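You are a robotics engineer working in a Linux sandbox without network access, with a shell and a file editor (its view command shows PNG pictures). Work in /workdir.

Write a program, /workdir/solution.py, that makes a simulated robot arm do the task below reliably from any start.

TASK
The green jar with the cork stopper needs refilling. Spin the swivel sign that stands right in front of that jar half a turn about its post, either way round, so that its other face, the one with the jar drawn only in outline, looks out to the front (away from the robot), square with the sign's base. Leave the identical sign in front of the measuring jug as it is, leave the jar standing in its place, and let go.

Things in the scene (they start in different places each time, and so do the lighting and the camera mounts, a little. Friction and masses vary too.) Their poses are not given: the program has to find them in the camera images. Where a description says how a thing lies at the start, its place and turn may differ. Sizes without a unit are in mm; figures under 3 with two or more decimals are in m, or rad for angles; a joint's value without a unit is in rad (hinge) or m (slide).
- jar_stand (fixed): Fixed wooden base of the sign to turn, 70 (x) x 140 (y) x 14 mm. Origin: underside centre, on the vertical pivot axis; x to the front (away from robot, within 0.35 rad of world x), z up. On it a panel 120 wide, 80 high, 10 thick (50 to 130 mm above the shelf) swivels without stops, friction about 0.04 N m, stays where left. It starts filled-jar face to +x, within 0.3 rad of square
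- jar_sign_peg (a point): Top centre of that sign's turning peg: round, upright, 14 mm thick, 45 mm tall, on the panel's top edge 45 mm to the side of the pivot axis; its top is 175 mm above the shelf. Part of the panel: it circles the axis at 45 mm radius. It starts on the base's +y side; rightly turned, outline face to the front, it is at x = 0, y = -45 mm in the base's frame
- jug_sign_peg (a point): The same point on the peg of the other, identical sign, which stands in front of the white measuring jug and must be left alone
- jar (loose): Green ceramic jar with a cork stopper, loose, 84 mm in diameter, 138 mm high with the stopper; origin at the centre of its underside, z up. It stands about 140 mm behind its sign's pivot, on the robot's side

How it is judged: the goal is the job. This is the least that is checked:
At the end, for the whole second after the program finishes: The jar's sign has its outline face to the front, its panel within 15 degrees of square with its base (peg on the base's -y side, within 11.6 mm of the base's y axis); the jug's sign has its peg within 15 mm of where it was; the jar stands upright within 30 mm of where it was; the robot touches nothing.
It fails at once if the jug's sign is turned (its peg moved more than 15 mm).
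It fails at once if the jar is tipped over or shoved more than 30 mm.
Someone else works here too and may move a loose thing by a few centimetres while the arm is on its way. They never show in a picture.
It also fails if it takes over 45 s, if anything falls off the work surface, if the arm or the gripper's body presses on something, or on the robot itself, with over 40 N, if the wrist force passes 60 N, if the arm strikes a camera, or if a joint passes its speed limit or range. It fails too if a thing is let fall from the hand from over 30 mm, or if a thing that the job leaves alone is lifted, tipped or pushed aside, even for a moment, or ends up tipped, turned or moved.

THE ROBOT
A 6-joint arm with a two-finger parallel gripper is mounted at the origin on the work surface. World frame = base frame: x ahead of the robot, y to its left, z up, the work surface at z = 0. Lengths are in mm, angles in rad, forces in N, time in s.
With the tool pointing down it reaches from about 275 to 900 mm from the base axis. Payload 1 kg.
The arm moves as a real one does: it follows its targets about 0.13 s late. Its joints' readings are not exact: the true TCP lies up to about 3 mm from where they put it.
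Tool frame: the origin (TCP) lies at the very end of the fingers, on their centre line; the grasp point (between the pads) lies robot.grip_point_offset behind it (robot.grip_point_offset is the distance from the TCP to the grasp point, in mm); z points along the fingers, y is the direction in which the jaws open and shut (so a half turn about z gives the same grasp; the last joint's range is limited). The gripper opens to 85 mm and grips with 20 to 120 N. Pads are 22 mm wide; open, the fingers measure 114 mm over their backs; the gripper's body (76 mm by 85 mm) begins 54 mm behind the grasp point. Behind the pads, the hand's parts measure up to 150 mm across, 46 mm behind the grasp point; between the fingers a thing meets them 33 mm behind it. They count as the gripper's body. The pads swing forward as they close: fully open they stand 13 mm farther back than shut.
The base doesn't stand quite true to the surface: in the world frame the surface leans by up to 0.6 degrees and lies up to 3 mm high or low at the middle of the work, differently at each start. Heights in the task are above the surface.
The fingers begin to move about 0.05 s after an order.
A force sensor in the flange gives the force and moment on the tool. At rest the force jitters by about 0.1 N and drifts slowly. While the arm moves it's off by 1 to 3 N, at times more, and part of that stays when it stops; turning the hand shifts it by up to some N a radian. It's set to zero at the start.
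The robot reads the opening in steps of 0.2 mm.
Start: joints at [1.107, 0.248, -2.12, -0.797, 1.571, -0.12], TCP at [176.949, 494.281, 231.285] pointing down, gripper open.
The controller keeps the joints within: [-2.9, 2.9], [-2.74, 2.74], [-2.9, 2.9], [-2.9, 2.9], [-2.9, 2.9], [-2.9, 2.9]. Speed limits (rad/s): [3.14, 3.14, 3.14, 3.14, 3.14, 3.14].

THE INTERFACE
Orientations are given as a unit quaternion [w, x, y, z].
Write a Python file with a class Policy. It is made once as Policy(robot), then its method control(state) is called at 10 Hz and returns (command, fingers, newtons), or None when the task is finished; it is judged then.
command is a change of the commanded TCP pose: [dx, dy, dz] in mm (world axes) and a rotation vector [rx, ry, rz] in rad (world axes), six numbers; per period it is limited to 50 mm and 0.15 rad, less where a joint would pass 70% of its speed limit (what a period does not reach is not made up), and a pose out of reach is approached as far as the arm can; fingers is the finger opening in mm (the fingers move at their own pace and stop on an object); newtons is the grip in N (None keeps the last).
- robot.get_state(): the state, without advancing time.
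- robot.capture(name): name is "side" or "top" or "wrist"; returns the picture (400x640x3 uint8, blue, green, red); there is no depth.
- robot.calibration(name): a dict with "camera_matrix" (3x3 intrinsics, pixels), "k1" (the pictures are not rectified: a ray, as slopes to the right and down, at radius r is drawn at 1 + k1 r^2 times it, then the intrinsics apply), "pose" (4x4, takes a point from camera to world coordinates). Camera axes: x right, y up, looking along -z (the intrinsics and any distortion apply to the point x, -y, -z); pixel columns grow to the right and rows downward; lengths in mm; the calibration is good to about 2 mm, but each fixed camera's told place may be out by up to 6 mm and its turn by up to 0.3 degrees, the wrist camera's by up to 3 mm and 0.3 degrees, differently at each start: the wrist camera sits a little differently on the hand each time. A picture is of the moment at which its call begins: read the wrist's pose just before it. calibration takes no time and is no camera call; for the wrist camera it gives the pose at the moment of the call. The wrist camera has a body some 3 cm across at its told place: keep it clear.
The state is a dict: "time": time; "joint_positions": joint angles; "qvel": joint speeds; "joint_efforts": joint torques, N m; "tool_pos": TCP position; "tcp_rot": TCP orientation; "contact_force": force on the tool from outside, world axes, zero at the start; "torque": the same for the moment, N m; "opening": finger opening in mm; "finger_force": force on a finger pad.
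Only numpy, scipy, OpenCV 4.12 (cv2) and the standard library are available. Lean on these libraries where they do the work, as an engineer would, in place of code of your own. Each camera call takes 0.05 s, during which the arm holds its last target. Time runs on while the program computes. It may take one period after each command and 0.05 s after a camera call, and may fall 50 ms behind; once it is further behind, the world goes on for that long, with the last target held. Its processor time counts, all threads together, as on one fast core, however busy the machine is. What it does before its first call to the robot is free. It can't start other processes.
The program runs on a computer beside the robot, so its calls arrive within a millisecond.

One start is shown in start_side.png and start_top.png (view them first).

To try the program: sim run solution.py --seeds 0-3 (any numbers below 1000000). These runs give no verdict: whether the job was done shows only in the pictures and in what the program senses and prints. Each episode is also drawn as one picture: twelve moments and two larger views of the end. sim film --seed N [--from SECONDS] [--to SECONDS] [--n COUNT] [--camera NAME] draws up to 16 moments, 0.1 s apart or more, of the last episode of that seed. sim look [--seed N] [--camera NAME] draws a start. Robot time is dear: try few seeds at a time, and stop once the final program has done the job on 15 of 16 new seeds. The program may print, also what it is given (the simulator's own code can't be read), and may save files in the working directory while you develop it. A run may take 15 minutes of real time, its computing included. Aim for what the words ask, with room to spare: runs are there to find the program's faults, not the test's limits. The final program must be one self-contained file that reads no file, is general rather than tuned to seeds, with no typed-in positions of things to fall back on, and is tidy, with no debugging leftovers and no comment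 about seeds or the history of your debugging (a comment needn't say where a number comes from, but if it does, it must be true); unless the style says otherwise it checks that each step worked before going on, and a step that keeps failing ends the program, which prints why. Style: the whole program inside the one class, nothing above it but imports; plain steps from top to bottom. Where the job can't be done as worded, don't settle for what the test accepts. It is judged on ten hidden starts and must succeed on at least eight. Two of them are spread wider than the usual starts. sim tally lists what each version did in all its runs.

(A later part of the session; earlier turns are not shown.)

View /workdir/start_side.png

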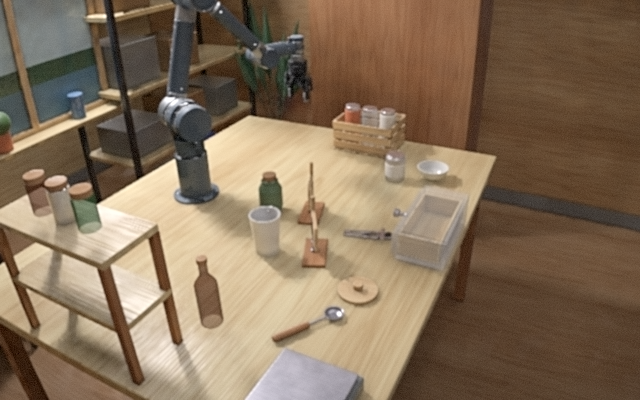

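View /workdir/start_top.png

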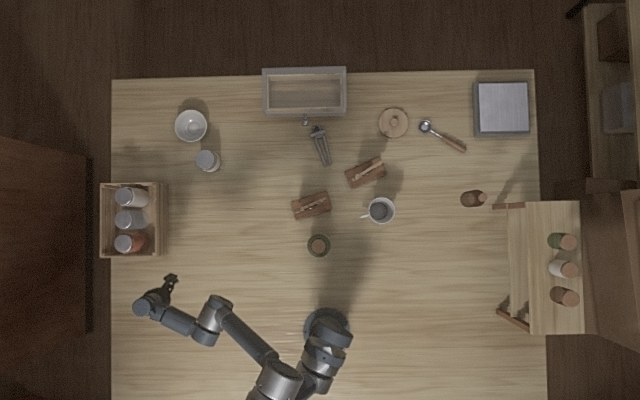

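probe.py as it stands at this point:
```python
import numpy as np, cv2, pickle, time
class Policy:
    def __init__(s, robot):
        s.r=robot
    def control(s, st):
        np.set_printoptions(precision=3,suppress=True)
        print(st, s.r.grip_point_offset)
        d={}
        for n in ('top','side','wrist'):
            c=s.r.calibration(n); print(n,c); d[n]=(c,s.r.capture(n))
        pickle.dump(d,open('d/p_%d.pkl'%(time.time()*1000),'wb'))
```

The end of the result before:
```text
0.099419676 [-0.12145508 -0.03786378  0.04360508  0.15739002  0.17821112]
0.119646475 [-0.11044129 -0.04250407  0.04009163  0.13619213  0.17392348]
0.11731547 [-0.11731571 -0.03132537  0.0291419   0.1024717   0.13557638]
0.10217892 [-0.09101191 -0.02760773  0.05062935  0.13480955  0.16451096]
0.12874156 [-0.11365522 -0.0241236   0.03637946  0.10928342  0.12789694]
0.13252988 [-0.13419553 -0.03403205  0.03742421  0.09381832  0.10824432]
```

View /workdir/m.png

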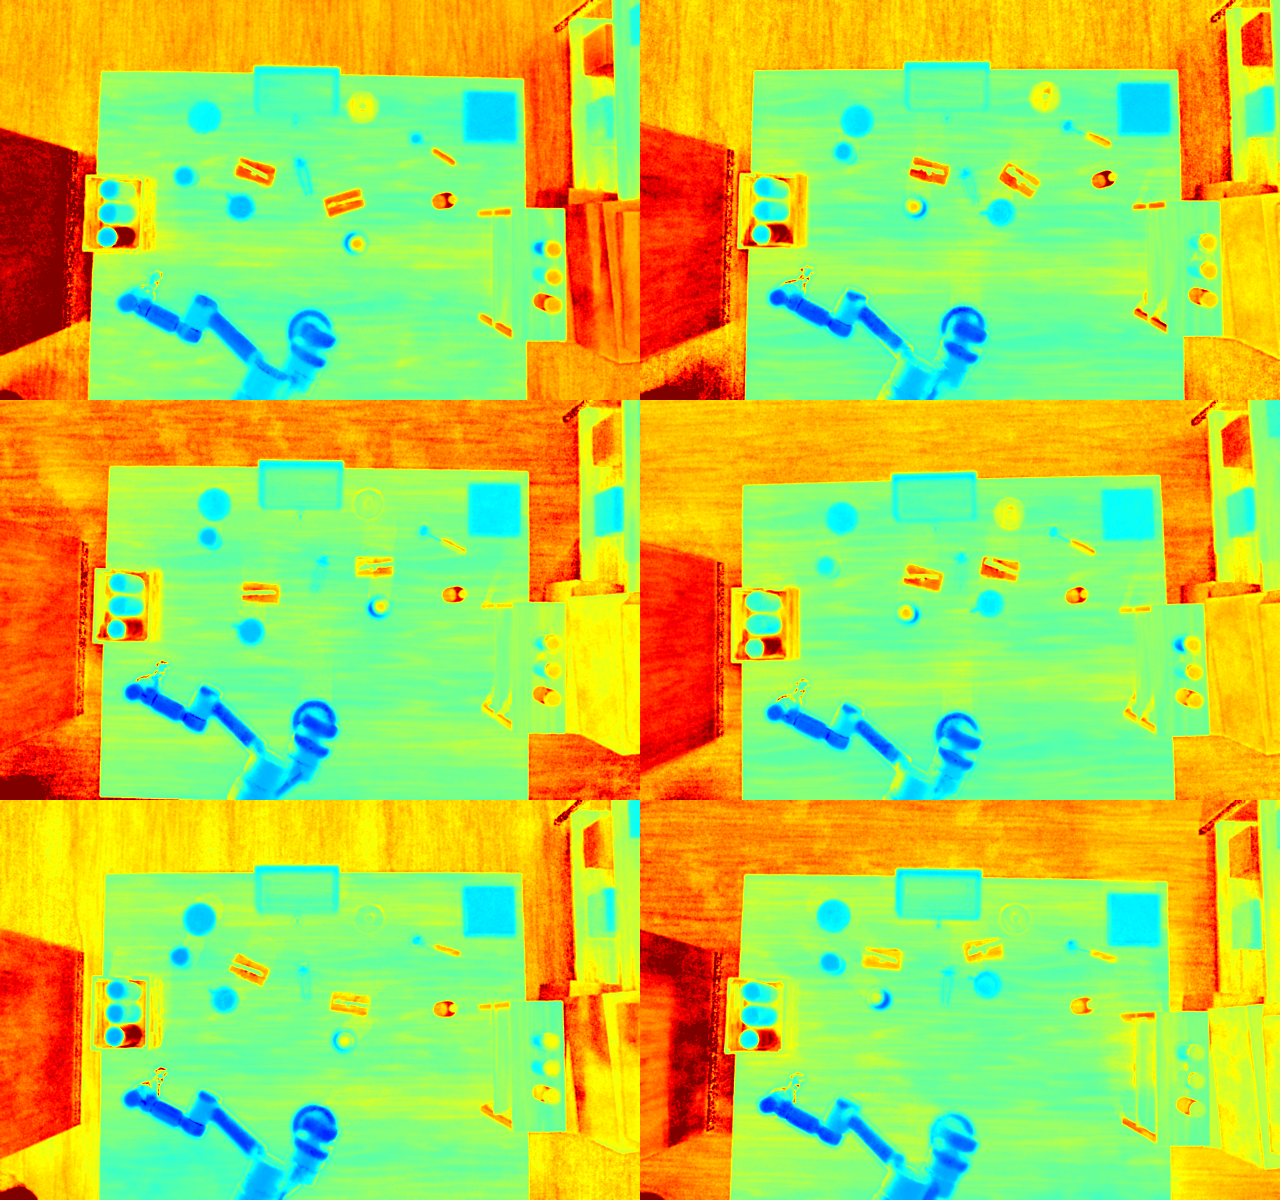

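```bash
cd /workdir; cat > coarse.py <<'E'
import numpy as np, cv2
def project(cal,P):
    T=cal['pose']; c=(np.asarray(P,float)-T[:3,3])@T[:3,:3]
    s=np.stack([c[...,0],-c[...,1]],-1)/-c[...,2:3]
    s=s*(1+cal['k1']*(s**2).sum(-1,keepdims=True)); K=cal['camera_matrix']
    return s*[K[0,0],K[1,1]]+K[:2,2]
xs=np.arange(100,950,4.); ys=np.arange(-750,750,4.)
def plan(cal,img,z):
    X,Y=np.meshgrid(xs,ys,indexing='ij')
    uv=project(cal,np.dstack([X,Y,X*0+z])).astype('f4')
    return np.log(cv2.remap(img.astype('f4'),uv,None,cv2.INTER_LINEAR,borderMode=cv2.BORDER_REPLICATE)+5)
def bases(cal,img):
    L=plan(cal,img,14); red=L[...,2]-L[...,1]
    g=np.arange(-25,26)*4.; X,Y=np.meshgrid(g[5:-5],g,indexing='ij')
    yaws=np.arange(-.6,.61,.1); S=[]
    for a in yaws:
        u=X*np.cos(a)+Y*np.sin(a); v=-X*np.sin(a)+Y*np.cos(a)
        t=((abs(u)<35)&(abs(v)<70)).astype('f4')-.4*((abs(u)<14)&(abs(v)<60))
        S.append(cv2.matchTemplate(red,t.astype('f4'),cv2.TM_CCOEFF_NORMED))
    S=np.array(S); B=S.max(0); out=[]
    for k in range(4):
        i,j=np.unravel_index(B.argmax(),B.shape)
        out.append((B[i,j],xs[i+20],ys[j+25],yaws[S[:,i,j].argmax()])); cv2.circle(B,(int(j),int(i)),25,0,-1)
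    return np.array(out)
def jars(cal,img):
    L=plan(cal,img,100); gr=np.minimum(L[...,1]-L[...,2],L[...,1]-L[...,0])
    L=L-np.median(L.reshape(-1,3),0)
    gr=L[...,1]-.7*L[...,2]-.3*L[...,0]
    g=np.arange(-12,13)*4.; r=np.hypot(*np.meshgrid(g,g)); k=((r>26)&(r<41)).astype('f4')
    B=cv2.filter2D(gr,-1,k/k.sum()); out=[]
    for k in range(3):
        i,j=np.unravel_index(B.argmax(),B.shape)
        out.append((B[i,j],xs[i],ys[j])); cv2.circle(B,(int(j),int(i)),20,-1,-1)
    return np.array(out)
if __name__=='__main__':
    import pickle,glob
    np.set_printoptions(precision=3,suppress=True)
    cal=pickle.load(open(glob.glob('d/p_*')[0],'rb'))['top'][0]
    for i in range(1,7):
        im=cv2.imread(f'pics/look_{i}.png'); print(bases(cal,im)); print(jars(cal,im))
E
python3 coarse.py
```

```text
[[   0.907  468.    -102.       0.3  ]
 [   0.888  576.     226.      -0.3  ]
 [   0.65   264.     202.      -0.   ]
 [   0.617  832.    -158.      -0.6  ]]
[[   0.049  320.    -142.   ]
 [   0.043  444.     266.   ]
 [   0.026  100.     390.   ]]
[[   0.842  580.     102.      -0.3  ]
 [   0.754  552.    -230.      -0.5  ]
 [   0.649  344.     622.      -0.   ]
 [   0.615  868.    -334.       0.6  ]]
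[[  0.06  444.    146.   ]
 [  0.051 100.    610.   ]
 [  0.03  100.    346.   ]]
[[   0.833  500.     206.      -0.1  ]
 [   0.804  600.    -214.      -0.   ]
 [   0.595  356.     642.       0.1  ]
 [   0.551  500.    -490.      -0.   ]]
[[   0.066  448.    -226.   ]
 [   0.063  100.     618.   ]
 [   0.048  108.     538.   ]]
[[   0.862  556.     126.      -0.2  ]
 [   0.807  592.    -158.      -0.2  ]
 [   0.625  296.     646.      -0.   ]
 [   0.588  792.    -190.       0.6  ]]
[[   0.05   420.     170.   ]
 [   0.016  808.    -362.   ]
 [   0.016  344.     198.   ]]
[[   0.82   460.    -122.      -0.2  ]
 [   0.809  584.     250.      -0.4  ]
 [   0.606  332.     646.       0.1  ]
 [   0.597  436.    -650.       0.1  ]]
[[   0.057  328.    -102.   ]
 [   0.056  100.     634.   ]
 [   0.038  100.     382.   ]]
[[   0.83   628.     278.      -0.1  ]
 [   0.741  664.     -94.       0.2  ]
 [   0.62   460.    -494.      -0.   ]
 [   0.514  664.    -550.      -0.4  ]]
[[  0.064 476.    278.   ]
 [  0.038 100.    626.   ]
 [  0.033 588.    438.   ]]
```

```bash
cd /workdir; sed '/^if __name__/,$d' coarse.py > probe.py; cat >> probe.py <<'E'
import pickle,time
from scipy.spatial.transform import Rotation as R
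class Policy:
    def __init__(s, robot):
        s.r=robot; s.g=s.run()
    def control(s, st):
        s.st=st; return next(s.g,None)
    def move(s,p,yaw):
        T=R.from_euler('z',yaw)*R.from_euler('x',np.pi)
        d=np.array(p)-s.p; w=(T*s.R.inv()).as_rotvec()
        n=int(max(np.linalg.norm(d)/25,np.linalg.norm(w)/.09,4))+1
        f=np.diff((1-np.cos(np.linspace(0,np.pi,n+1)))/2)
        for k in f: yield np.r_[d,w]*k,85,20
        s.p=np.array(p);s.R=T
        for k in range(5): yield np.zeros(6),85,20
        print(s.st['time'],s.st['tool_pos']-s.p,s.st['joint_positions'],s.st['contact_force'])
    def run(s):
        np.set_printoptions(precision=3,suppress=True)
        s.p=s.st['tool_pos']; s.R=R.from_quat(np.roll(s.st['tcp_rot'],-1))
        d={n:(s.r.calibration(n),s.r.capture(n)) for n in('top','side')}
        b=bases(*d['top'])[:2]; j=jars(*d['top'])[0]
        b=b[np.linalg.norm(b[:,1:3]-j[1:],axis=1).argmin()]; d['b']=b; d['w']=[]
        yield from s.move(s.p+[0,0,50],1.226)
        for yaw,off,z in((b[3],-40,260),(b[3],30,230),(b[3]+1.57,-30,230),(b[3]+1.57,45,205)):
            yield from s.move([b[1]+off*np.cos(yaw),b[2]+off*np.sin(yaw),z],yaw)
            d['w'].append((s.r.calibration('wrist'),s.r.capture('wrist')))
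        pickle.dump(d,open('d/w_%d_%d.pkl'%(b[1],b[2]),'wb'))
E
sim run probe.py --seeds 1-3; python3 -c "
import cv2,numpy as np,pickle,glob
D=[pickle.load(open(f,'rb')) for f in sorted(glob.glob('d/w_*'))]
cv2.imwrite('m.png',np.hstack([np.vstack([i for c,i in d['w']]) for d in D]))"
```

View /workdir/m.png

```text
seed 1: ran (10.1 s)
  peaks (forces smoothed over 0.04 s; joint_speed as a share of its limit): {'wrist_N': 1.3, 'joint_speed': 0.46}
  printed:
    1.1 [2.103 4.173 6.289] [ 1.107  0.154 -2.06  -0.661  1.571 -0.119] [-0.313  0.041 -0.172]
    4.3 [2.199 4.564 6.916] [-0.403 -0.001 -2.286 -0.73   1.581 -0.703] [-4.348  0.018 -0.122]
    5.35 [2.171 4.283 6.704] [-0.312  0.199 -2.177 -0.821  1.58  -0.612] [-3.856 -0.081  0.039]
    7.7 [2.658 4.43  7.101] [-0.399  0.178 -2.184 -0.782  1.586 -2.27 ] [2.125 2.37  0.024]
    8.75 [2.344 4.014 7.136] [-0.273  0.162 -2.32  -0.903  1.587 -2.143] [1.668 2.389 0.131]
seed 2: ran (9.5 s)
  peaks (forces smoothed over 0.04 s; joint_speed as a share of its limit): {'wrist_N': 1.54, 'joint_speed': 0.44}
  printed:
    1.1 [0.581 1.163 1.038] [ 1.107  0.156 -2.049 -0.64   1.571 -0.119] [ 0.016 -0.441  0.071]
    3.7 [0.541 1.508 1.301] [ 0.142  0.247 -2.003 -0.685  1.567  0.442] [-1.905 -1.119  0.464]
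    4.75 [0.412 1.322 0.94 ] [ 0.093  0.418 -1.86  -0.712  1.567  0.393] [-2.107 -0.656  0.133]
    7.1 [0.858 1.281 1.296] [ 0.061  0.34  -1.983 -0.756  1.576 -1.209] [ 0.13  -0.157  0.009]
    8.15 [0.795 1.007 1.665] [ 0.177  0.455 -1.895 -0.784  1.577 -1.092] [ 0.313 -0.495  0.273]
seed 3: ran (10.7 s)
  peaks (forces smoothed over 0.04 s; joint_speed as a share of its limit): {'wrist_N': 1.53, 'joint_speed': 0.45}
  printed:
    1.1 [1.891 3.765 3.618] [ 1.107  0.155 -2.055 -0.651  1.571 -0.119] [ 0.135 -0.343 -0.763]
    4.9 [1.997 4.262 3.997] [-0.492  0.307 -1.912 -0.66   1.575 -0.492] [-0.579 -1.427 -0.242]
    5.95 [1.736 4.003 3.624] [-0.441  0.484 -1.743 -0.667  1.575 -0.441] [ 0.52  -1.784 -0.873]
    8.3 [2.337 4.002 4.121] [-0.506  0.453 -1.783 -0.661  1.582 -2.077] [-0.402 -0.045 -0.537]
    9.35 [2.016 3.674 4.269] [-0.398  0.445 -1.896 -0.767  1.583 -1.967] [-1.009  0.021 -0.529]
seed 1 drawn, picture: /workdir/pics/film_4_1.png
seed 2 drawn, picture: /workdir/pics/film_4_2.png
seed 3 drawn, picture: /workdir/pics/film_4_3.png
3 run
```

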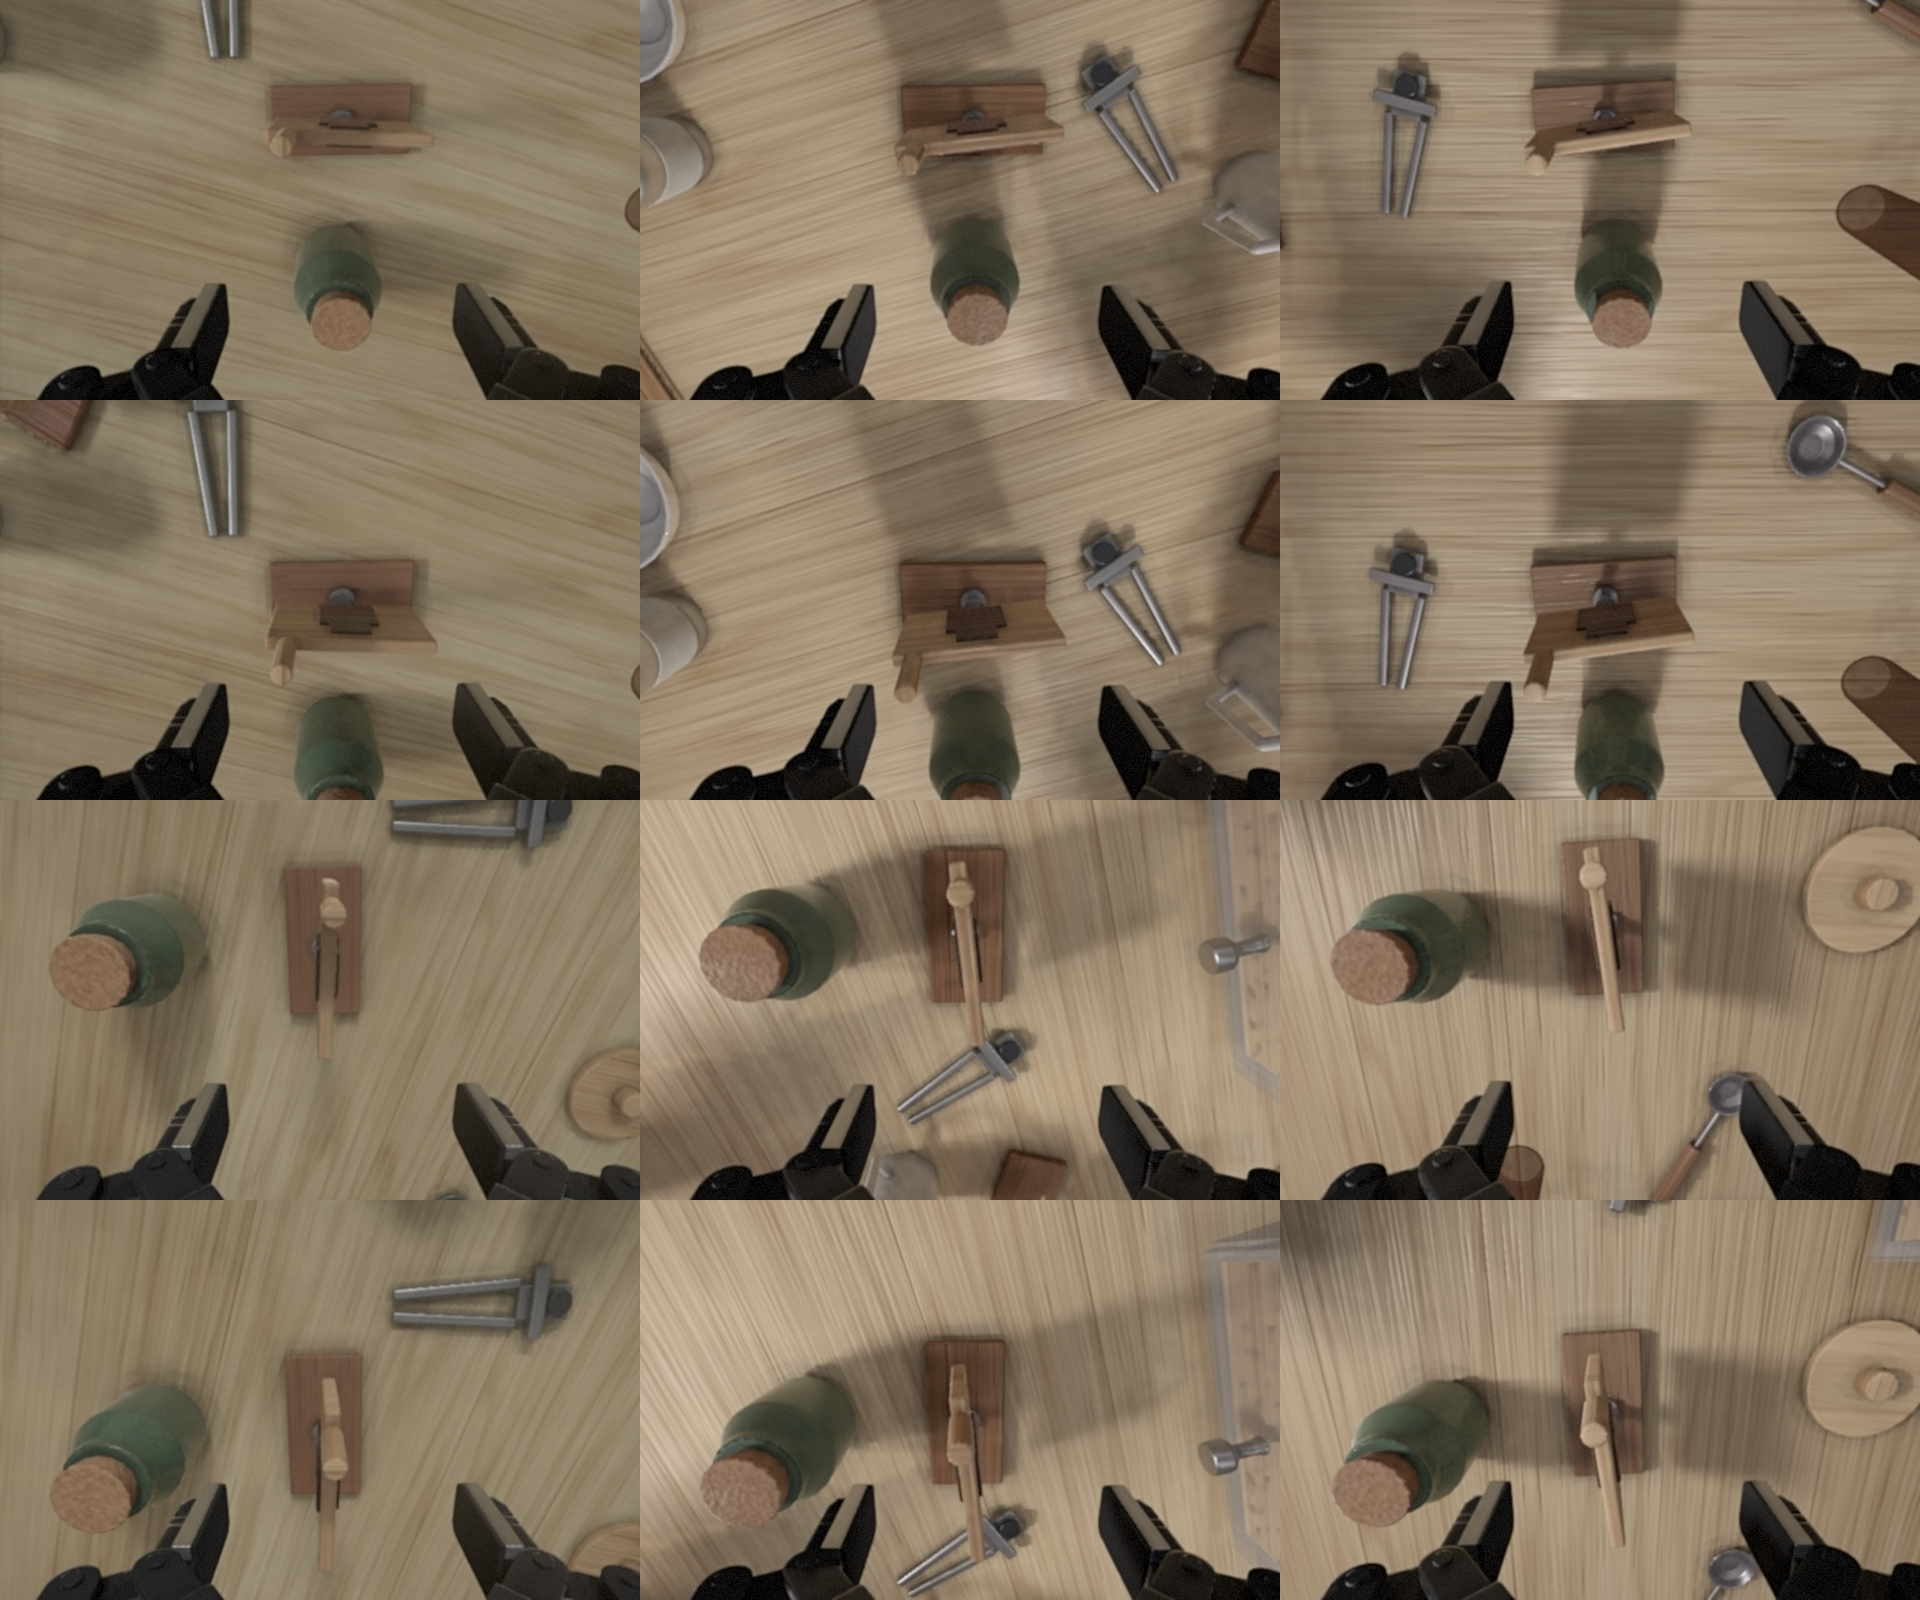

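```bash
cd /workdir; cat > solution.py <<'E'
import cv2
import numpy as np
from scipy.ndimage import map_coordinates
from scipy.optimize import minimize
from scipy.spatial.transform import Rotation


class Policy:
    """Turns the sign in front of the green jar half a turn by its peg.

    The jaws hold the peg with a little play, like a fork, and circle the post with it.
    The peg can slide along the pads, so a small error in the post's place builds no force.
    Lengths are in mm. Angles are in rad about world z, from world x; the hand's yaw is the
    direction of the tool's x axis, the side on which the wrist camera sits.
    """

    BASE_HALF_DEPTH, BASE_HALF_WIDTH, BASE_TOP = 35.0, 70.0, 14.0
    PANEL_HALF_THICKNESS, PANEL_HALF_WIDTH, PANEL_TOP = 5.0, 60.0, 130.0
    PEG_RADIUS, PEG_ORBIT, PEG_TOP = 7.0, 45.0, 175.0
    JAR_RADIUS, CORK_RADIUS, JAR_TOP, JAR_BEHIND = 42.0, 24.0, 138.0, 140.0

    TRAVEL_HEIGHT, LOOK_HEIGHT, HOVER_HEIGHT, HOLD_HEIGHT = 275.0, 245.0, 205.0, 149.0
    WIDE_OPEN, HALF_OPEN, PLAY = 85.0, 45.0, 1.5
    GRIP_FORCE, DESCENT_FORCE_LIMIT, TURN_FORCE_LIMIT = 20.0, 8.0, 22.0
    LAST_JOINT_LIMIT = 2.78
    SQUARE_TOLERANCE = np.radians(4.0)
    ATTEMPTS, LATEST_ATTEMPT_START = 3, 32.0

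    def __init__(self, robot):
        self.robot = robot
        self.state = None
        self.position = None
        self.yaw = None
        self.fingers = self.WIDE_OPEN
        self.steps = self.job()

    def control(self, state):
        self.state = state
        command = next(self.steps, None)
        return None if command is None else (command, self.fingers, self.GRIP_FORCE)

    # ---------------------------------------------------------------- the job

    def job(self):
        """The steps in order; yields one command per control period."""
        # 1. Find the signs from above, the likelier one to be the jar's first.
        for _ in range(self.ATTEMPTS):
            signs = self.find_signs()
            if signs:
                break
        else:
            print("Stopped: the top camera shows no sign.")
            return

        # 2. Rise clear of everything on the table.
        self.position = np.array(self.state["tool_pos"])
        tool_x = self.tool_rotation().apply([1, 0, 0])
        self.yaw = np.arctan2(tool_x[1], tool_x[0])
        yield from self.move(self.position[:2], self.TRAVEL_HEIGHT, self.yaw)

        # 3. Make sure from close by that it is the sign with the green jar behind it.
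        for pivot, front in signs:
            view = yield from self.look(pivot, front - np.pi / 2)
            first = self.fit_base(view, pivot, front)
            if first is not None and self.find_jar(view, *first) is not None:
                break
        else:
            print("Stopped: no sign has the green jar behind it.")
            return

        # 4. Measure the base again with the hand turned half round: the error of the
        #    camera's mount turns with the hand and drops out of the mean.
        pivot, front = first
        for _ in range(self.ATTEMPTS):
            view = yield from self.look(pivot, front + np.pi / 2)
            second = self.fit_base(view, pivot, front)
            if second is not None and np.linalg.norm(second[0] - pivot) < 16:
                break
        else:
            print("Stopped: the two views of the sign's base do not agree.")
            return
        pivot, front = (pivot + second[0]) / 2, (front + second[1]) / 2
        goal = front - np.pi / 2

        # 5. Find the peg.
        peg, view = yield from self.locate_peg(pivot, front, front + np.pi / 2)

        for _ in range(self.ATTEMPTS):
            if peg is None:
                print("Stopped: the peg cannot be made out.")
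                return
            if self.state["time"] > self.LATEST_ATTEMPT_START:
                print("Stopped: no time is left for another attempt.")
                return

            # 6. The jar may have been moved: see that the panel still has room to swing.
            jar = self.find_jar(view, pivot, front)
            room_needed = self.PANEL_HALF_WIDTH + self.JAR_RADIUS
            if jar is not None and np.linalg.norm(jar - pivot) < room_needed:
                print("Stopped: the jar stands so close that the panel would push it.")
                return

            # 7. Take the peg and lead it round the front, away from the jar.
            if (yield from self.take_peg(pivot, peg)):
                yield from self.swing(pivot, peg, goal)

            # 8. Let go and lift off.
            if not (yield from self.let_go()):
                print("Stopped: the fingers do not open.")
                return

            # 9. See that the peg is on the other side and the panel square with its base.
            peg, view = yield from self.locate_peg(pivot, front, goal)
            if peg is not None and abs(peg - goal) < self.SQUARE_TOLERANCE:
                print(f"Done: the sign is turned, {np.degrees(peg - goal):+.1f} deg from square.")
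                return
        print(f"Stopped: the sign is not turned and square after {self.ATTEMPTS} attempts.")

    def look(self, pivot, side):
        """Brings the wrist camera straight over one end of a sign; returns its view."""
        camera = self.robot.calibration("wrist")["pose"][:3, 3]
        reach = np.linalg.norm((camera - self.state["tool_pos"])[:2])
        yaw = self.reachable_yaw(pivot, side)
        place = pivot + 35 * self.direction(side) - reach * self.direction(yaw)
        yield from self.move(place, self.LOOK_HEIGHT, yaw)
        yield from self.wait(4)
        return self.take_view("wrist")

    def locate_peg(self, pivot, front, likely_side):
        """Looks for the peg from either end of the base; returns its angle or None, and the view."""
        for side in (likely_side, 2 * front - likely_side):
            view = yield from self.look(pivot, side)
            base = self.fit_base(view, pivot, front)
            peg = None if base is None else self.fit_peg(view, base[0], side)
            if peg is not None:
                break
        return peg, view

    def take_peg(self, pivot, peg):
        """Lowers the jaws round the peg, feels it, and eases off; returns whether it is there."""
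        place = pivot + self.PEG_ORBIT * self.direction(peg)
        yaw = self.reachable_yaw(pivot, peg)
        self.fingers = self.HALF_OPEN
        yield from self.move(place, self.HOVER_HEIGHT, yaw)
        yield from self.trim()
        if not (yield from self.move(place, self.HOLD_HEIGHT, yaw, 5.0, self.DESCENT_FORCE_LIMIT)):
            print("The fingers met something on the way down.")
            return False
        yield from self.wait(2)
        width = yield from self.set_fingers(self.PEG_RADIUS)
        if abs(width - 2 * self.PEG_RADIUS) > 3:
            print(f"The fingers closed to {width:.1f} mm, which is not the peg.")
            return False
        yield from self.set_fingers(2 * self.PEG_RADIUS + self.PLAY)
        return True

    def swing(self, pivot, start, goal):
        """Circles the post with the peg, the hand turning along, and takes up the play."""
        end = goal + np.sign(goal - start) * self.PLAY / 2 / self.PEG_ORBIT
        path = [(np.append(pivot + self.PEG_ORBIT * self.direction(angle), self.HOLD_HEIGHT),
                 self.reachable_yaw(pivot, angle))
                for angle in start + (end - start) * self.ramp(abs(end - start) / 0.075)]
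        if (yield from self.follow(path, self.TURN_FORCE_LIMIT)):
            yield from self.wait(3)
        else:
            print("The sign resists turning.")

    def let_go(self):
        """Opens the fingers and, if they did open, lifts them clear of the peg."""
        if (yield from self.set_fingers(self.HALF_OPEN)) < self.HALF_OPEN - 10:
            return False
        return (yield from self.move(self.position[:2], self.HOVER_HEIGHT, self.yaw, 10.0))

    # ---------------------------------------------------------------- moving

    def move(self, place, height, yaw, pace=25.0, force_limit=np.inf):
        """Moves in a straight line at a mean of at most `pace` mm per period."""
        shift, turn = np.append(place, height) - self.position, yaw - self.yaw
        shares = self.ramp(max(np.linalg.norm(shift) / pace, abs(turn) / 0.09))
        path = [(self.position + share * shift, self.yaw + share * turn) for share in shares]
        return (yield from self.follow(path, force_limit))

    def follow(self, path, force_limit):
        """Steps through (position, yaw) poses; gives up with False if the force changes too much."""
        force_before = np.array(self.state["contact_force"])
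        for position, yaw in path:
            command = np.r_[position - self.position, 0, 0, yaw - self.yaw]
            self.position, self.yaw = position, yaw
            yield command
            if np.linalg.norm(self.state["contact_force"] - force_before) > force_limit:
                return False
        return True

    def trim(self):
        """Lets the arm come to rest and removes what is left of its pose error."""
        yield from self.wait(4)
        wanted = Rotation.from_euler("xz", [np.pi, self.yaw])
        yield np.r_[self.position - self.state["tool_pos"],
                    (wanted * self.tool_rotation().inv()).as_rotvec()]
        yield from self.wait(2)

    def set_fingers(self, opening):
        """Orders an opening and returns the one at which the fingers come to rest."""
        self.fingers = opening
        yield from self.wait(2)
        for _ in range(15):
            before = self.state["opening"]
            yield from self.wait(1)
            if abs(self.state["opening"] - before) < 0.3:
                break
        return self.state["opening"]

    def reachable_yaw(self, place, yaw):
        """The nearest yaw that keeps the last joint in range with the hand at about `place`."""
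        x, y = self.state["tool_pos"][:2]
        shoulder = self.state["joint_positions"][0] + np.arctan2(place[1], place[0]) - np.arctan2(y, x)
        return np.clip(yaw, shoulder - self.LAST_JOINT_LIMIT, shoulder + self.LAST_JOINT_LIMIT)

    def tool_rotation(self):
        return Rotation.from_quat(np.roll(self.state["tcp_rot"], -1))

    @staticmethod
    def wait(periods):
        for _ in range(periods):
            yield np.zeros(6)

    @staticmethod
    def ramp(periods):
        """Shares of a move, one per period, that start and stop smoothly."""
        return (1 - np.cos(np.linspace(0, np.pi, max(int(periods), 2) + 2)[1:])) / 2

    @staticmethod
    def direction(angle):
        return np.array([np.cos(angle), np.sin(angle)])

    # ---------------------------------------------------------------- seeing

    def find_signs(self):
        """(pivot, front) of the red-brown bases in the top view, the most jar-like backing first."""
        view = self.take_view("top")
        table = self.grid((425, 750), 4) + [525, 0]
        redness = self.sample(view, "red", table, self.BASE_TOP)
        fronts, matches = np.arange(-0.7, 0.71, 0.1), []
        for front in fronts:
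            x, y = np.moveaxis(np.abs(self.placed(self.grid((80, 100), 4), (0, 0, -front))), -1, 0)
            base = (x < self.BASE_HALF_DEPTH) & (y < self.BASE_HALF_WIDTH)
            panel = (x < 3 * self.PANEL_HALF_THICKNESS) & (y < self.PANEL_HALF_WIDTH)
            matches.append(self.match(redness, base - 0.4 * panel))
        best, best_front = np.max(matches, axis=0), fronts[np.argmax(matches, axis=0)]

        # Seen from above, the jar is a reddish cork in a green ring.
        radius = np.linalg.norm(self.grid((44, 44), 4), axis=-1)
        cork = radius < self.CORK_RADIUS - 4
        ring = (radius > self.CORK_RADIUS + 2) & (radius < self.JAR_RADIUS)
        red, green = (self.sample(view, name, table, self.JAR_TOP) for name in ("red", "green"))
        jar_likeness = (cv2.filter2D(red, -1, cork / cork.sum() - ring / ring.sum())
                        + cv2.filter2D(green, -1, ring / ring.sum()))

        signs = []
        while len(signs) < 3 and best.max() > 0.55:
            cell = np.unravel_index(best.argmax(), best.shape)
            pivot, front = table[cell], best_front[cell]
            best[np.linalg.norm(table - pivot, axis=-1) < 100] = 0
            behind = pivot - self.JAR_BEHIND * self.direction(front)
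            near = np.linalg.norm(table - behind, axis=-1) < 60
            signs.append((jar_likeness[near].max(initial=0), pivot, front))
        # There are two signs; a third, weaker match is kept only as a last resort.
        signs[:2] = sorted(signs[:2], key=lambda sign: -sign[0])
        return [sign[1:] for sign in signs]

    def find_jar(self, view, pivot, front):
        """Where the cork behind a sign is in a wrist view; None if no green jar is there."""
        behind = pivot - self.JAR_BEHIND * self.direction(front)
        area = self.placed(self.grid((90, 100), 2), (*behind, front))
        green_area = 4 * np.count_nonzero(self.sample(view, "green", area, self.JAR_TOP / 2) > 0.15)
        radius = np.linalg.norm(self.grid((32, 32), 2), axis=-1)
        match = self.match(self.sample(view, "red", area, self.JAR_TOP), radius < self.CORK_RADIUS)
        if green_area < 600 or match.max() < 0.45:
            return None
        return area[np.unravel_index(match.argmax(), match.shape)]

    def fit_base(self, view, pivot, front):
        """Fits the outline of the base's top to a wrist view; returns (pivot, front) or None."""
        outline = self.rectangle(self.BASE_HALF_DEPTH, self.BASE_HALF_WIDTH)

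        def contrast(poses, reach=2.5):
            steps = self.edge_steps(view, "red", outline, poses, self.BASE_TOP, reach)
            return np.tanh(steps / 0.12).mean(axis=-1)

        shifts, turns = np.arange(-20, 21, 4), np.arange(-0.15, 0.16, 0.05)
        poses = np.stack(np.meshgrid(shifts, shifts, turns), -1).reshape(-1, 3) + [*pivot, front]
        pose, score = self.maximise(contrast, poses[contrast(poses, 4.0).argmax()], [2, 2, 0.03])
        return (pose[:2], pose[2]) if score > 0.25 else None

    def fit_peg(self, view, pivot, side):
        """The angle of the panel's end towards `side`; None unless the peg is seen on that end."""
        panel = self.rectangle(self.PANEL_HALF_WIDTH, self.PANEL_HALF_THICKNESS)

        def pose_of(guess):
            angle, aside = np.moveaxis(guess, -1, 0)
            return np.stack([pivot[0] - aside * np.sin(angle), pivot[1] + aside * np.cos(angle), angle], -1)

        def contrast(guess):
            steps = self.edge_steps(view, "pale", panel, pose_of(guess), self.PANEL_TOP, 1.5)
            return np.tanh(steps / 0.4).mean(axis=-1)

        angles, asides = side + np.linspace(-np.pi / 2, np.pi / 2, 121), np.arange(-3, 4)
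        guesses = np.stack(np.meshgrid(angles, asides), -1).reshape(-1, 2)
        best, panel_score = self.maximise(contrast, guesses[contrast(guesses).argmax()], [0.02, 1])

        # The peg's round top bulges out on both sides of the panel's edge.
        arc = np.linspace(np.pi / 4, 3 * np.pi / 4, 10)
        normals = self.direction(np.r_[arc, -arc]).T
        rim = self.PEG_RADIUS * normals + [self.PEG_ORBIT, 0], normals
        poses = pose_of(best) + np.pad(self.grid((3, 3), 1).reshape(-1, 2), ((0, 0), (0, 1)))
        steps = self.edge_steps(view, "pale", rim, poses, self.PEG_TOP, 1.0)
        peg_score = np.tanh(steps / 0.4).mean(axis=-1).max()
        return best[0] if panel_score > 0.15 and peg_score > 0.3 else None

    def take_view(self, camera):
        """A camera's calibration with maps of how red, green and pale each pixel is.

        Red and green are colour ratios relative to the picture's middle, which is mostly
        table top, so shadows and the colour of the light matter little.
        """
        view = dict(self.robot.calibration(camera))
        picture = cv2.GaussianBlur(self.robot.capture(camera).astype(np.float32), (0, 0), 0.8)
        logs = np.log(picture + 5)
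        blue, green, red = cv2.split(logs - np.median(logs[80:280:4, 120:520:4], axis=(0, 1)))
        view["red"] = red - green
        view["green"] = green - 0.7 * red - 0.3 * blue
        view["pale"] = green - 2 * view["red"]
        return view

    @staticmethod
    def sample(view, name, places, height):
        """The values of one of a view's maps at world (x, y) places on a level plane."""
        points = np.concatenate([places, np.full_like(places[..., :1], height)], axis=-1)
        rays = (points - view["pose"][:3, 3]) @ view["pose"][:3, :3] * [1, -1, -1]
        slopes = rays[..., :2] / rays[..., 2:]
        slopes *= 1 + view["k1"] * (slopes ** 2).sum(axis=-1, keepdims=True)
        pixels = slopes @ view["camera_matrix"][:2, :2].T + view["camera_matrix"][:2, 2]
        return map_coordinates(view[name], [pixels[..., 1], pixels[..., 0]], order=1)

    def edge_steps(self, view, name, outline, poses, height, reach):
        """How much higher a map is just inside than just outside each point of an outline."""
        points, normals = outline
        inside = self.sample(view, name, self.placed(points - reach * normals, poses), height)
        outside = self.sample(view, name, self.placed(points + reach * normals, poses), height)
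        return inside - outside

    @staticmethod
    def rectangle(half_x, half_y):
        """Points 3 mm apart round a rectangle, and their outward normals."""
        rows = [(x, sign * half_y, 0, sign) for sign in (-1, 1) for x in np.arange(3 - half_x, half_x - 2, 3)]
        rows += [(sign * half_x, y, sign, 0) for sign in (-1, 1) for y in np.arange(3 - half_y, half_y - 2, 3)]
        return np.hsplit(np.array(rows), 2)

    @staticmethod
    def grid(half_sizes, step):
        """A grid of (x, y) points centred on the origin."""
        axes = [np.arange(-half, half + step / 2, step) for half in half_sizes]
        return np.stack(np.meshgrid(*axes, indexing="ij"), axis=-1)

    @staticmethod
    def placed(points, poses):
        """Points turned and shifted by an (x, y, angle) pose, or by each of several."""
        x, y, angle = np.moveaxis(np.asarray(poses, float), -1, 0)[..., None]
        cos, sin = np.cos(angle), np.sin(angle)
        return np.stack([x + cos * points[..., 0] - sin * points[..., 1],
                         y + sin * points[..., 0] + cos * points[..., 1]], axis=-1)

    @staticmethod
    def match(image, template):
        """Normalised correlation with the template centred on each cell; zero at the border."""
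        scores = cv2.matchTemplate(image, template.astype(np.float32), cv2.TM_CCOEFF_NORMED)
        return np.pad(scores, [(size // 2, size // 2) for size in template.shape])

    @staticmethod
    def maximise(score, start, steps):
        """Climbs from `start` to the nearest peak of `score`; returns the place and the value."""
        simplex = np.vstack([start, start + np.diag(steps)])
        result = minimize(lambda guess: -score(guess), start, method="Nelder-Mead",
                          options={"initial_simplex": simplex, "xatol": 0.01})
        return result.x, -result.fun
E
cat > off.py <<'E'
import numpy as np,cv2,pickle,glob,time
src=open('solution.py').read()
def instr(src):
    src=src.replace("        if green_area <","        print('  jar green',green_area,'match %.2f'%match.max(),'dist %.1f'%np.linalg.norm(area[np.unravel_index(match.argmax(), match.shape)]-pivot))\n        if green_area <")
    src=src.replace("        return (pose[:2], pose[2]) if","        print('  base',pose.round(3),'%.2f'%score)\n        return (pose[:2], pose[2]) if")
    src=src.replace("        return best[0] if","        print('  peg',best.round(3),'%.2f %.2f'%(panel_score,peg_score))\n        return best[0] if")
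    src=src.replace("            best[np.linalg.norm(table - pivot","            print('  top match %.2f'%best.max(),pivot,end='')\n            best[np.linalg.norm(table - pivot")
    src=src.replace("        # There are two signs","        print(' like',[round(float(s[0]),3) for s in signs])\n        # There are two signs")
    return src
class Rb:
    def calibration(s,n): return s.v[0]
    def capture(s,n): return s.v[1]
if __name__=='__main__':
    np.set_printoptions(suppress=True)
    exec(instr(src)); r=Rb(); P=Policy(r)
    for f in sorted(glob.glob('d/w_*')):
        d=pickle.load(open(f,'rb')); r.v=d['top']; t=time.time(); s=P.find_signs(); print(f,time.time()-t)
        for w in d['w']:
            r.v=w; t=time.time(); v=P.take_view('wrist'); b=P.fit_base(v,*s[0]); P.find_jar(v,*b); P.fit_peg(v,b[0],b[1]+1.57); P.fit_peg(v,b[0],b[1]-1.57); print(time.time()-t)
E
python3 off.py
```

```text
  top match 0.90 [ 468. -106.]  top match 0.89 [576. 218.]  top match 0.67 [268. 194.] like [0.182, 0.047, 0.02]
d/w_468_-106.pkl 0.10241365432739258
  base [ 467.324 -112.445    0.316] 0.65
  jar green 408 match 0.73 dist 144.1
  peg [ 1.823 -2.024] 0.39 0.17
  peg [-1.309  1.781] 0.39 0.11
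0.07188010215759277
  base [ 469.748 -113.118    0.331] 0.44
  jar green 2248 match 0.50 dist 136.4
  peg [1.304 2.5  ] 0.09 0.11
  peg [-1.835 -2.111] 0.09 0.06
0.07528162002563477
  base [ 468.926 -117.401    0.317] 0.74
  jar green 872 match 0.71 dist 144.2
  peg [ 1.856 -1.692] 0.41 0.73
  peg [-1.286  1.694] 0.41 -0.02
0.07222342491149902
  base [ 468.326 -116.109    0.317] 0.75
  jar green 2448 match 0.64 dist 148.1
  peg [ 1.877 -2.498] 0.24 0.79
  peg [-1.265  2.496] 0.24 0.02
0.0705878734588623
  top match 0.85 [572. 126.]  top match 0.77 [ 540. -202.]  top match 0.66 [340. 650.] like [0.188, 0.031, 0.043]
d/w_572_126.pkl 0.0742654800415039
  base [563.316 127.763  -0.27 ] 0.68
  jar green 56 match 0.73 dist 132.1
  peg [1.384 0.259] 0.56 0.38
  peg [-1.759 -0.233] 0.56 0.13
0.0693657398223877
  base [565.56  127.389  -0.279] 0.55
  jar green 312 match 0.56 dist 126.0
  peg [1.379 1.831] 0.31 0.28
  peg [-1.763 -1.819] 0.31 0.13
0.0661935806274414
  base [567.543 126.019  -0.282] 0.80
  jar green 336 match 0.72 dist 134.0
  peg [1.36  0.816] 0.64 0.97
  peg [-1.781 -0.807] 0.64 0.09
0.07691478729248047
  base [567.958 127.208  -0.282] 0.79
  jar green 520 match 0.67 dist 132.1
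  peg [1.357 0.486] 0.28 0.83
  peg [-1.785 -0.475] 0.28 0.18
0.07054662704467773
  top match 0.85 [476. 198.]  top match 0.82 [ 580. -222.]  top match 0.60 [332. 638.] like [0.045, 0.191, 0.081]
d/w_580_-222.pkl 0.06793689727783203
  base [ 576.569 -211.303    0.064] 0.58
  jar green 596 match 0.73 dist 140.1
  peg [1.713 2.024] 0.63 0.48
  peg [-1.428 -2.007] 0.63 0.17
0.07274270057678223
  base [ 578.065 -211.879    0.069] 0.52
  jar green 1460 match 0.52 dist 132.0
  peg [1.732 2.867] 0.55 0.52
  peg [-1.408 -2.879] 0.56 0.15
0.07118105888366699
  base [ 577.268 -212.232    0.054] 0.62
  jar green 792 match 0.70 dist 142.1
  peg [1.694 2.699] 0.68 0.88
  peg [-1.447 -2.701] 0.68 0.11
0.0738518238067627
  base [ 577.081 -210.768    0.058] 0.63
  jar green 2356 match 0.63 dist 140.0
  peg [1.691 1.93 ] 0.51 0.92
  peg [-1.451 -1.92 ] 0.51 0.05
0.07362174987792969
```

```bash
cd /workdir; cat > ov.py <<'E'
from off import *
from coarse import project
exec(src); r=Rb(); P=Policy(r); rows=[]
for f in sorted(glob.glob('d/w_*')):
    d=pickle.load(open(f,'rb')); r.v=d['top']; s=P.find_signs()
    r.v=d['w'][2]; v=P.take_view('wrist'); b=P.fit_base(v,*s[0]); a=P.fit_peg(v,b[0],b[1]+1.57); im=r.v[1].copy()
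    t=np.linspace(0,6.28,20)
    for pts,z in((P.placed(P.rectangle(35,70)[0],(*b[0],b[1])),14),(P.placed(P.rectangle(60,5)[0],(*b[0],a)),130),(P.placed(7*P.direction(t).T+[45,0],(*b[0],a)),175)):
        for u in project(v,np.c_[pts,pts[:,0]*0+z]).round().astype(int): im[u[1],u[0]]=(255,255,0)
    rows.append(np.hstack([im,cv2.applyColorMap(np.clip(128+v['green']*640,0,255).astype('u1'),cv2.COLORMAP_JET)]))
    area=P.placed(P.grid((90,100),2),(*(b[0]-140*P.direction(b[1])),b[1])); g=P.sample(v,'green',area,69)
    print([4*(g>t).sum() for t in(.04,.06,.08,.1,.12)])
cv2.imwrite('m.png',np.vstack(rows))
E
python3 ov.py
```

View /workdir/m.png

```text
[np.int64(4772), np.int64(4316), np.int64(3700), np.int64(3048), np.int64(2552)]
[np.int64(4684), np.int64(4228), np.int64(3604), np.int64(2768), np.int64(1960)]
[np.int64(4984), np.int64(4412), np.int64(3924), np.int64(3364), np.int64(2552)]
```

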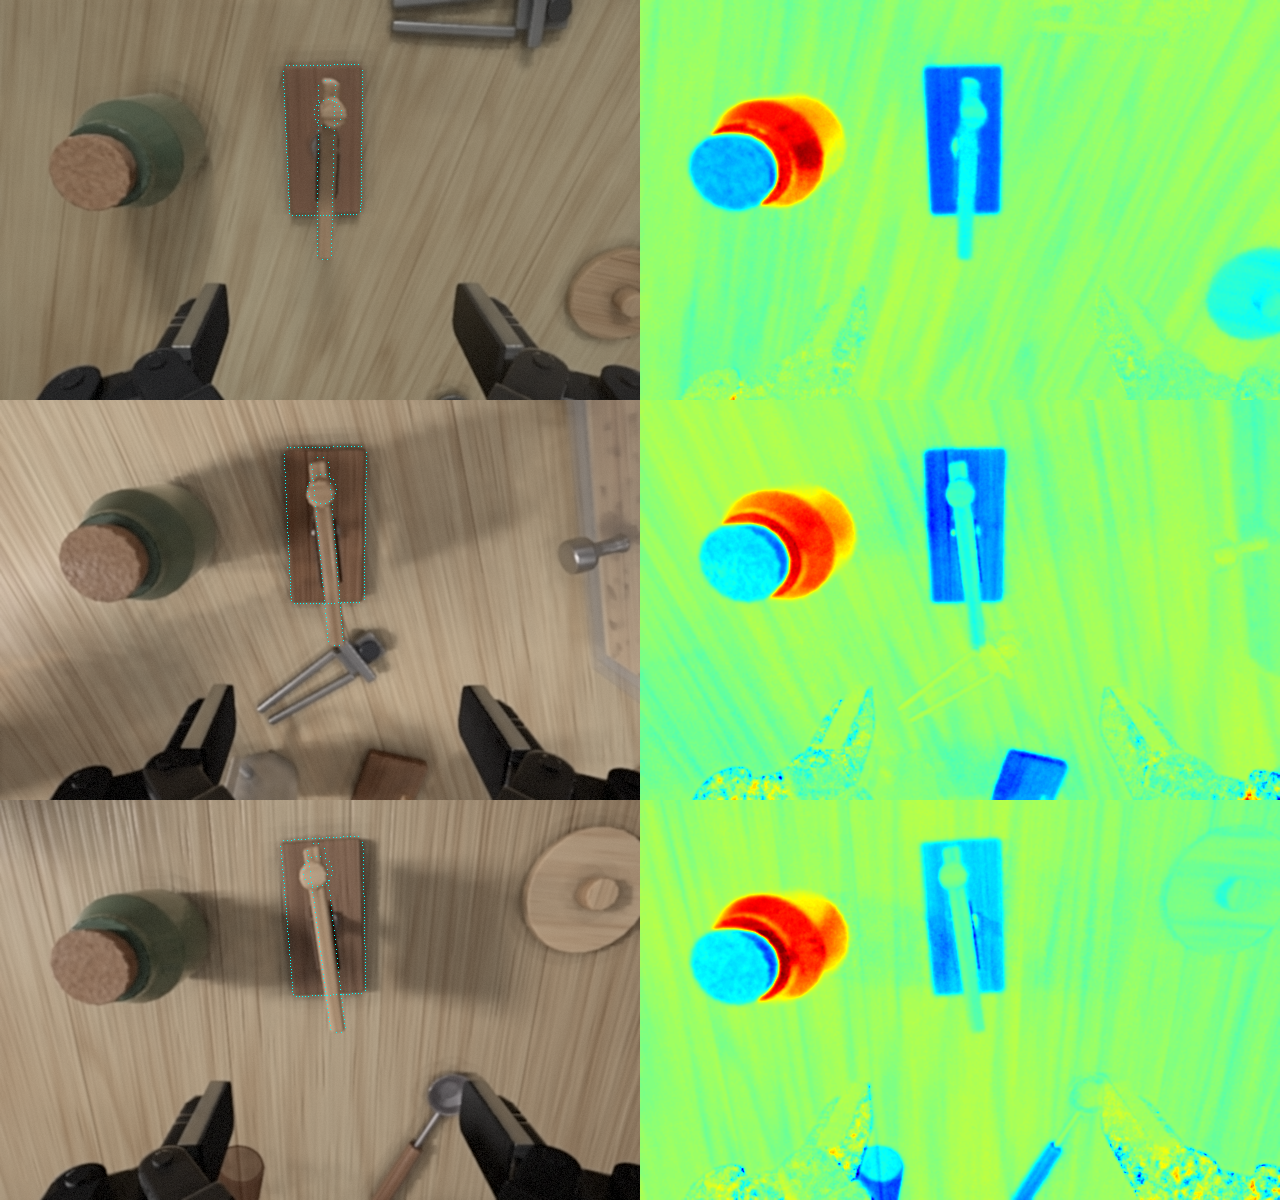

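```bash
cd /workdir; cat > ed.py <<'E'
s=open('solution.py').read()
def rep(a,b):
    global s
    assert s.count(a)==1,a
    s=s.replace(a,b)
rep('''        view["red"] = red - green
        view["green"] = green - 0.7 * red - 0.3 * blue
        view["pale"] = green - 2 * view["red"]''','''        view["red"] = 0.7 * red + 0.3 * blue - green
        view["pale"] = green - 5 * view["red"]''')
rep('''how red, green and pale each pixel is.

        Red and green are colour ratios relative to the picture's middle, which is mostly
        table top, so shadows and the colour of the light matter little.''','''how red and how pale each pixel is.

        Redness (negative for green) is a colour ratio relative to the picture's middle, which
        is mostly table top, so shadows and the colour of the light matter little.''')
rep('''        red, green = (self.sample(view, name, table, self.JAR_TOP) for name in ("red", "green"))
        jar_likeness = (cv2.filter2D(red, -1, cork / cork.sum() - ring / ring.sum())
                        + cv2.filter2D(green, -1, ring / ring.sum()))
''','''        jar_likeness = cv2.filter2D(self.sample(view, "red", table, self.JAR_TOP), -1,
                                    cork / cork.sum() - 1.5 * ring / ring.sum())
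''')
rep('''"green", area, self.JAR_TOP / 2) > 0.15)''','''"red", area, self.JAR_TOP / 2) < -0.06)''')
rep("green_area < 600","green_area < 1200")
rep("steps / 0.12","steps / 0.06")
rep('''        """The angle of the panel's end towards `side`; None unless the peg is seen on that end."""''',
'''        """Fits the panel's top edge, then the peg on its end towards `side`.

        Returns the peg's angle and the post's place at the peg's height, or None.
        """''')
rep('''        arc = np.linspace(np.pi / 4, 3 * np.pi / 4, 10)''','''        arc = np.linspace(np.pi / 5, 4 * np.pi / 5, 12)''')
rep("self.grid((3, 3), 1)","self.grid((6, 6), 0.5)")
rep('''        peg_score = np.tanh(steps / 0.4).mean(axis=-1).max()
        return best[0] if panel_score > 0.15 and peg_score > 0.3 else None''','''        peg_scores = np.tanh(steps / 0.4).mean(axis=-1)
        if panel_score < 0.15 or peg_scores.max() < 0.45:
            return None
        return best[0], poses[peg_scores.argmax(), :2]''')
rep('''        """Looks for the peg from either end of the base; returns its angle or None, and the view."""''',
'''        """Looks for the peg from either end of the base.

        Returns its angle (None if it is not seen), the centre of its circle, and the view.
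        The centre lies a little off the base's pivot because the table and the hand lean.
        """''')
rep('''            peg = None if base is None else self.fit_peg(view, base[0], side)
            if peg is not None:
                break
        return peg, view''','''            found = None if base is None else self.fit_peg(view, base[0], side)
            if found is not None:
                angle, post = found
                return angle, pivot + post - base[0], view
        return None, pivot, view''')
s=s.replace("peg, view = yield from","peg, centre, view = yield from")
rep("self.take_peg(pivot, peg)","self.take_peg(centre, peg)")
rep("self.swing(pivot, peg, goal)","self.swing(centre, peg, goal)")
i=s.index("    def take_peg"); j=s.index("    def let_go"); s=s[:i]+s[i:j].replace("pivot","centre")+s[j:]
open('solution.py','w').write(s)
s=open('off.py').read()
rep('''src.replace("        return best[0] if","        print('  peg',best.round(3),'%.2f %.2f'%(panel_score,peg_score))\\n        return best[0] if")''','''src.replace("        if panel_score <","        print('  peg',best.round(3),'%.2f %.2f'%(panel_score,peg_scores.max()),(poses[peg_scores.argmax(),:2]-pivot).round(1))\\n        if panel_score <")''')
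open('off.py','w').write(s)
E
grep -c '"green"' solution.py; python3 ed.py; sed -i "s/for w in d\['w'\]:/for w in d['w'][2:3]:/" off.py; cat >> off.py <<'E'
    for i in range(1,7):
        r.v=(d['top'][0],cv2.imread(f'pics/look_{i}.png')); P.find_signs()
E
python3 off.py
cat > mk.py <<'E'
from off import *
s=instr(src)
s=s.replace("        picture = cv2.GaussianBlur(self.robot.capture(camera)","""        raw=self.robot.capture(camera); import pickle
        if not hasattr(self,'log'): self.log=[]; self.tag='d/r_%.3f.pkl'%view['pose'][0,3]; print(self.tag)
        self.log.append((dict(view),raw)); pickle.dump(self.log,open(self.tag,'wb'))
        picture = cv2.GaussianBlur(raw""")
s=s.replace("        if abs(width - 2","        print('  width',width,self.state['contact_force'].round(1)); self.take_view('wrist')\n        if abs(width - 2")
s=s.replace("            # 8. Let go","            print('  end',self.state['opening'],self.state['contact_force'].round(1),self.state['joint_positions'].round(2)); self.take_view('wrist')\n            # 8. Let go")
s=s.replace("        self.robot = robot","        self.robot = robot; np.set_printoptions(suppress=True)")
open('dbg.py','w').write(s)
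E
python3 mk.py
```

```text
3
  top match 0.91 [ 468. -106.]  top match 0.90 [576. 218.]  top match 0.63 [ 832. -162.] like [0.127, 0.019, 0.008]
d/w_468_-106.pkl 0.10789275169372559
  base [ 468.864 -117.217    0.317] 0.85
  jar green 4332 match 0.71 dist 144.2
  peg [ 1.865 -1.89 ] 0.44 0.80 [2.8 1. ]
  peg [-1.276  1.902] 0.44 0.07 [7.8 6.6]
0.08240771293640137
  top match 0.88 [572. 126.]  top match 0.82 [ 540. -202.]  top match 0.64 [344. 650.] like [0.126, 0.01, 0.016]
d/w_572_126.pkl 0.06557726860046387
  base [567.273 125.949  -0.281] 0.84
  jar green 4224 match 0.70 dist 134.0
  peg [1.36  0.581] 0.65 0.97 [-1.6 -1.9]
  peg [-1.782 -0.574] 0.64 0.29 [-6.6  6.1]
0.07770490646362305
  top match 0.87 [476. 198.]  top match 0.85 [ 580. -222.]  top match 0.62 [336. 642.] like [0.02, 0.13, 0.034]
d/w_580_-222.pkl 0.050951242446899414
  base [ 576.904 -212.352    0.056] 0.73
  jar green 4392 match 0.68 dist 142.0
  peg [1.694 2.334] 0.69 0.89 [-2.3 -1.8]
  peg [-1.448 -2.325] 0.69 0.13 [ 3.2 -2.3]
0.08118557929992676
  top match 0.91 [ 444. -110.]  top match 0.90 [552. 222.]  top match 0.63 [ 808. -170.] like [0.127, 0.019, 0.008]
  top match 0.88 [556.  94.]  top match 0.82 [ 528. -242.]  top match 0.66 [316. 622.] like [0.128, 0.01, 0.016]
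  top match 0.87 [476. 198.]  top match 0.85 [ 580. -222.]  top match 0.62 [336. 642.] like [0.02, 0.13, 0.034]
  top match 0.88 [532. 118.]  top match 0.85 [ 568. -170.]  top match 0.63 [272. 646.] like [0.121, 0.006, 0.005]
  top match 0.88 [ 440. -134.]  top match 0.87 [560. 242.]  top match 0.64 [ 776. -454.] like [0.1, 0.015, 0.033]
  top match 0.87 [604. 270.]  top match 0.80 [ 640. -106.]  top match 0.62 [ 436. -502.] like [0.091, 0.019, 0.007]
```

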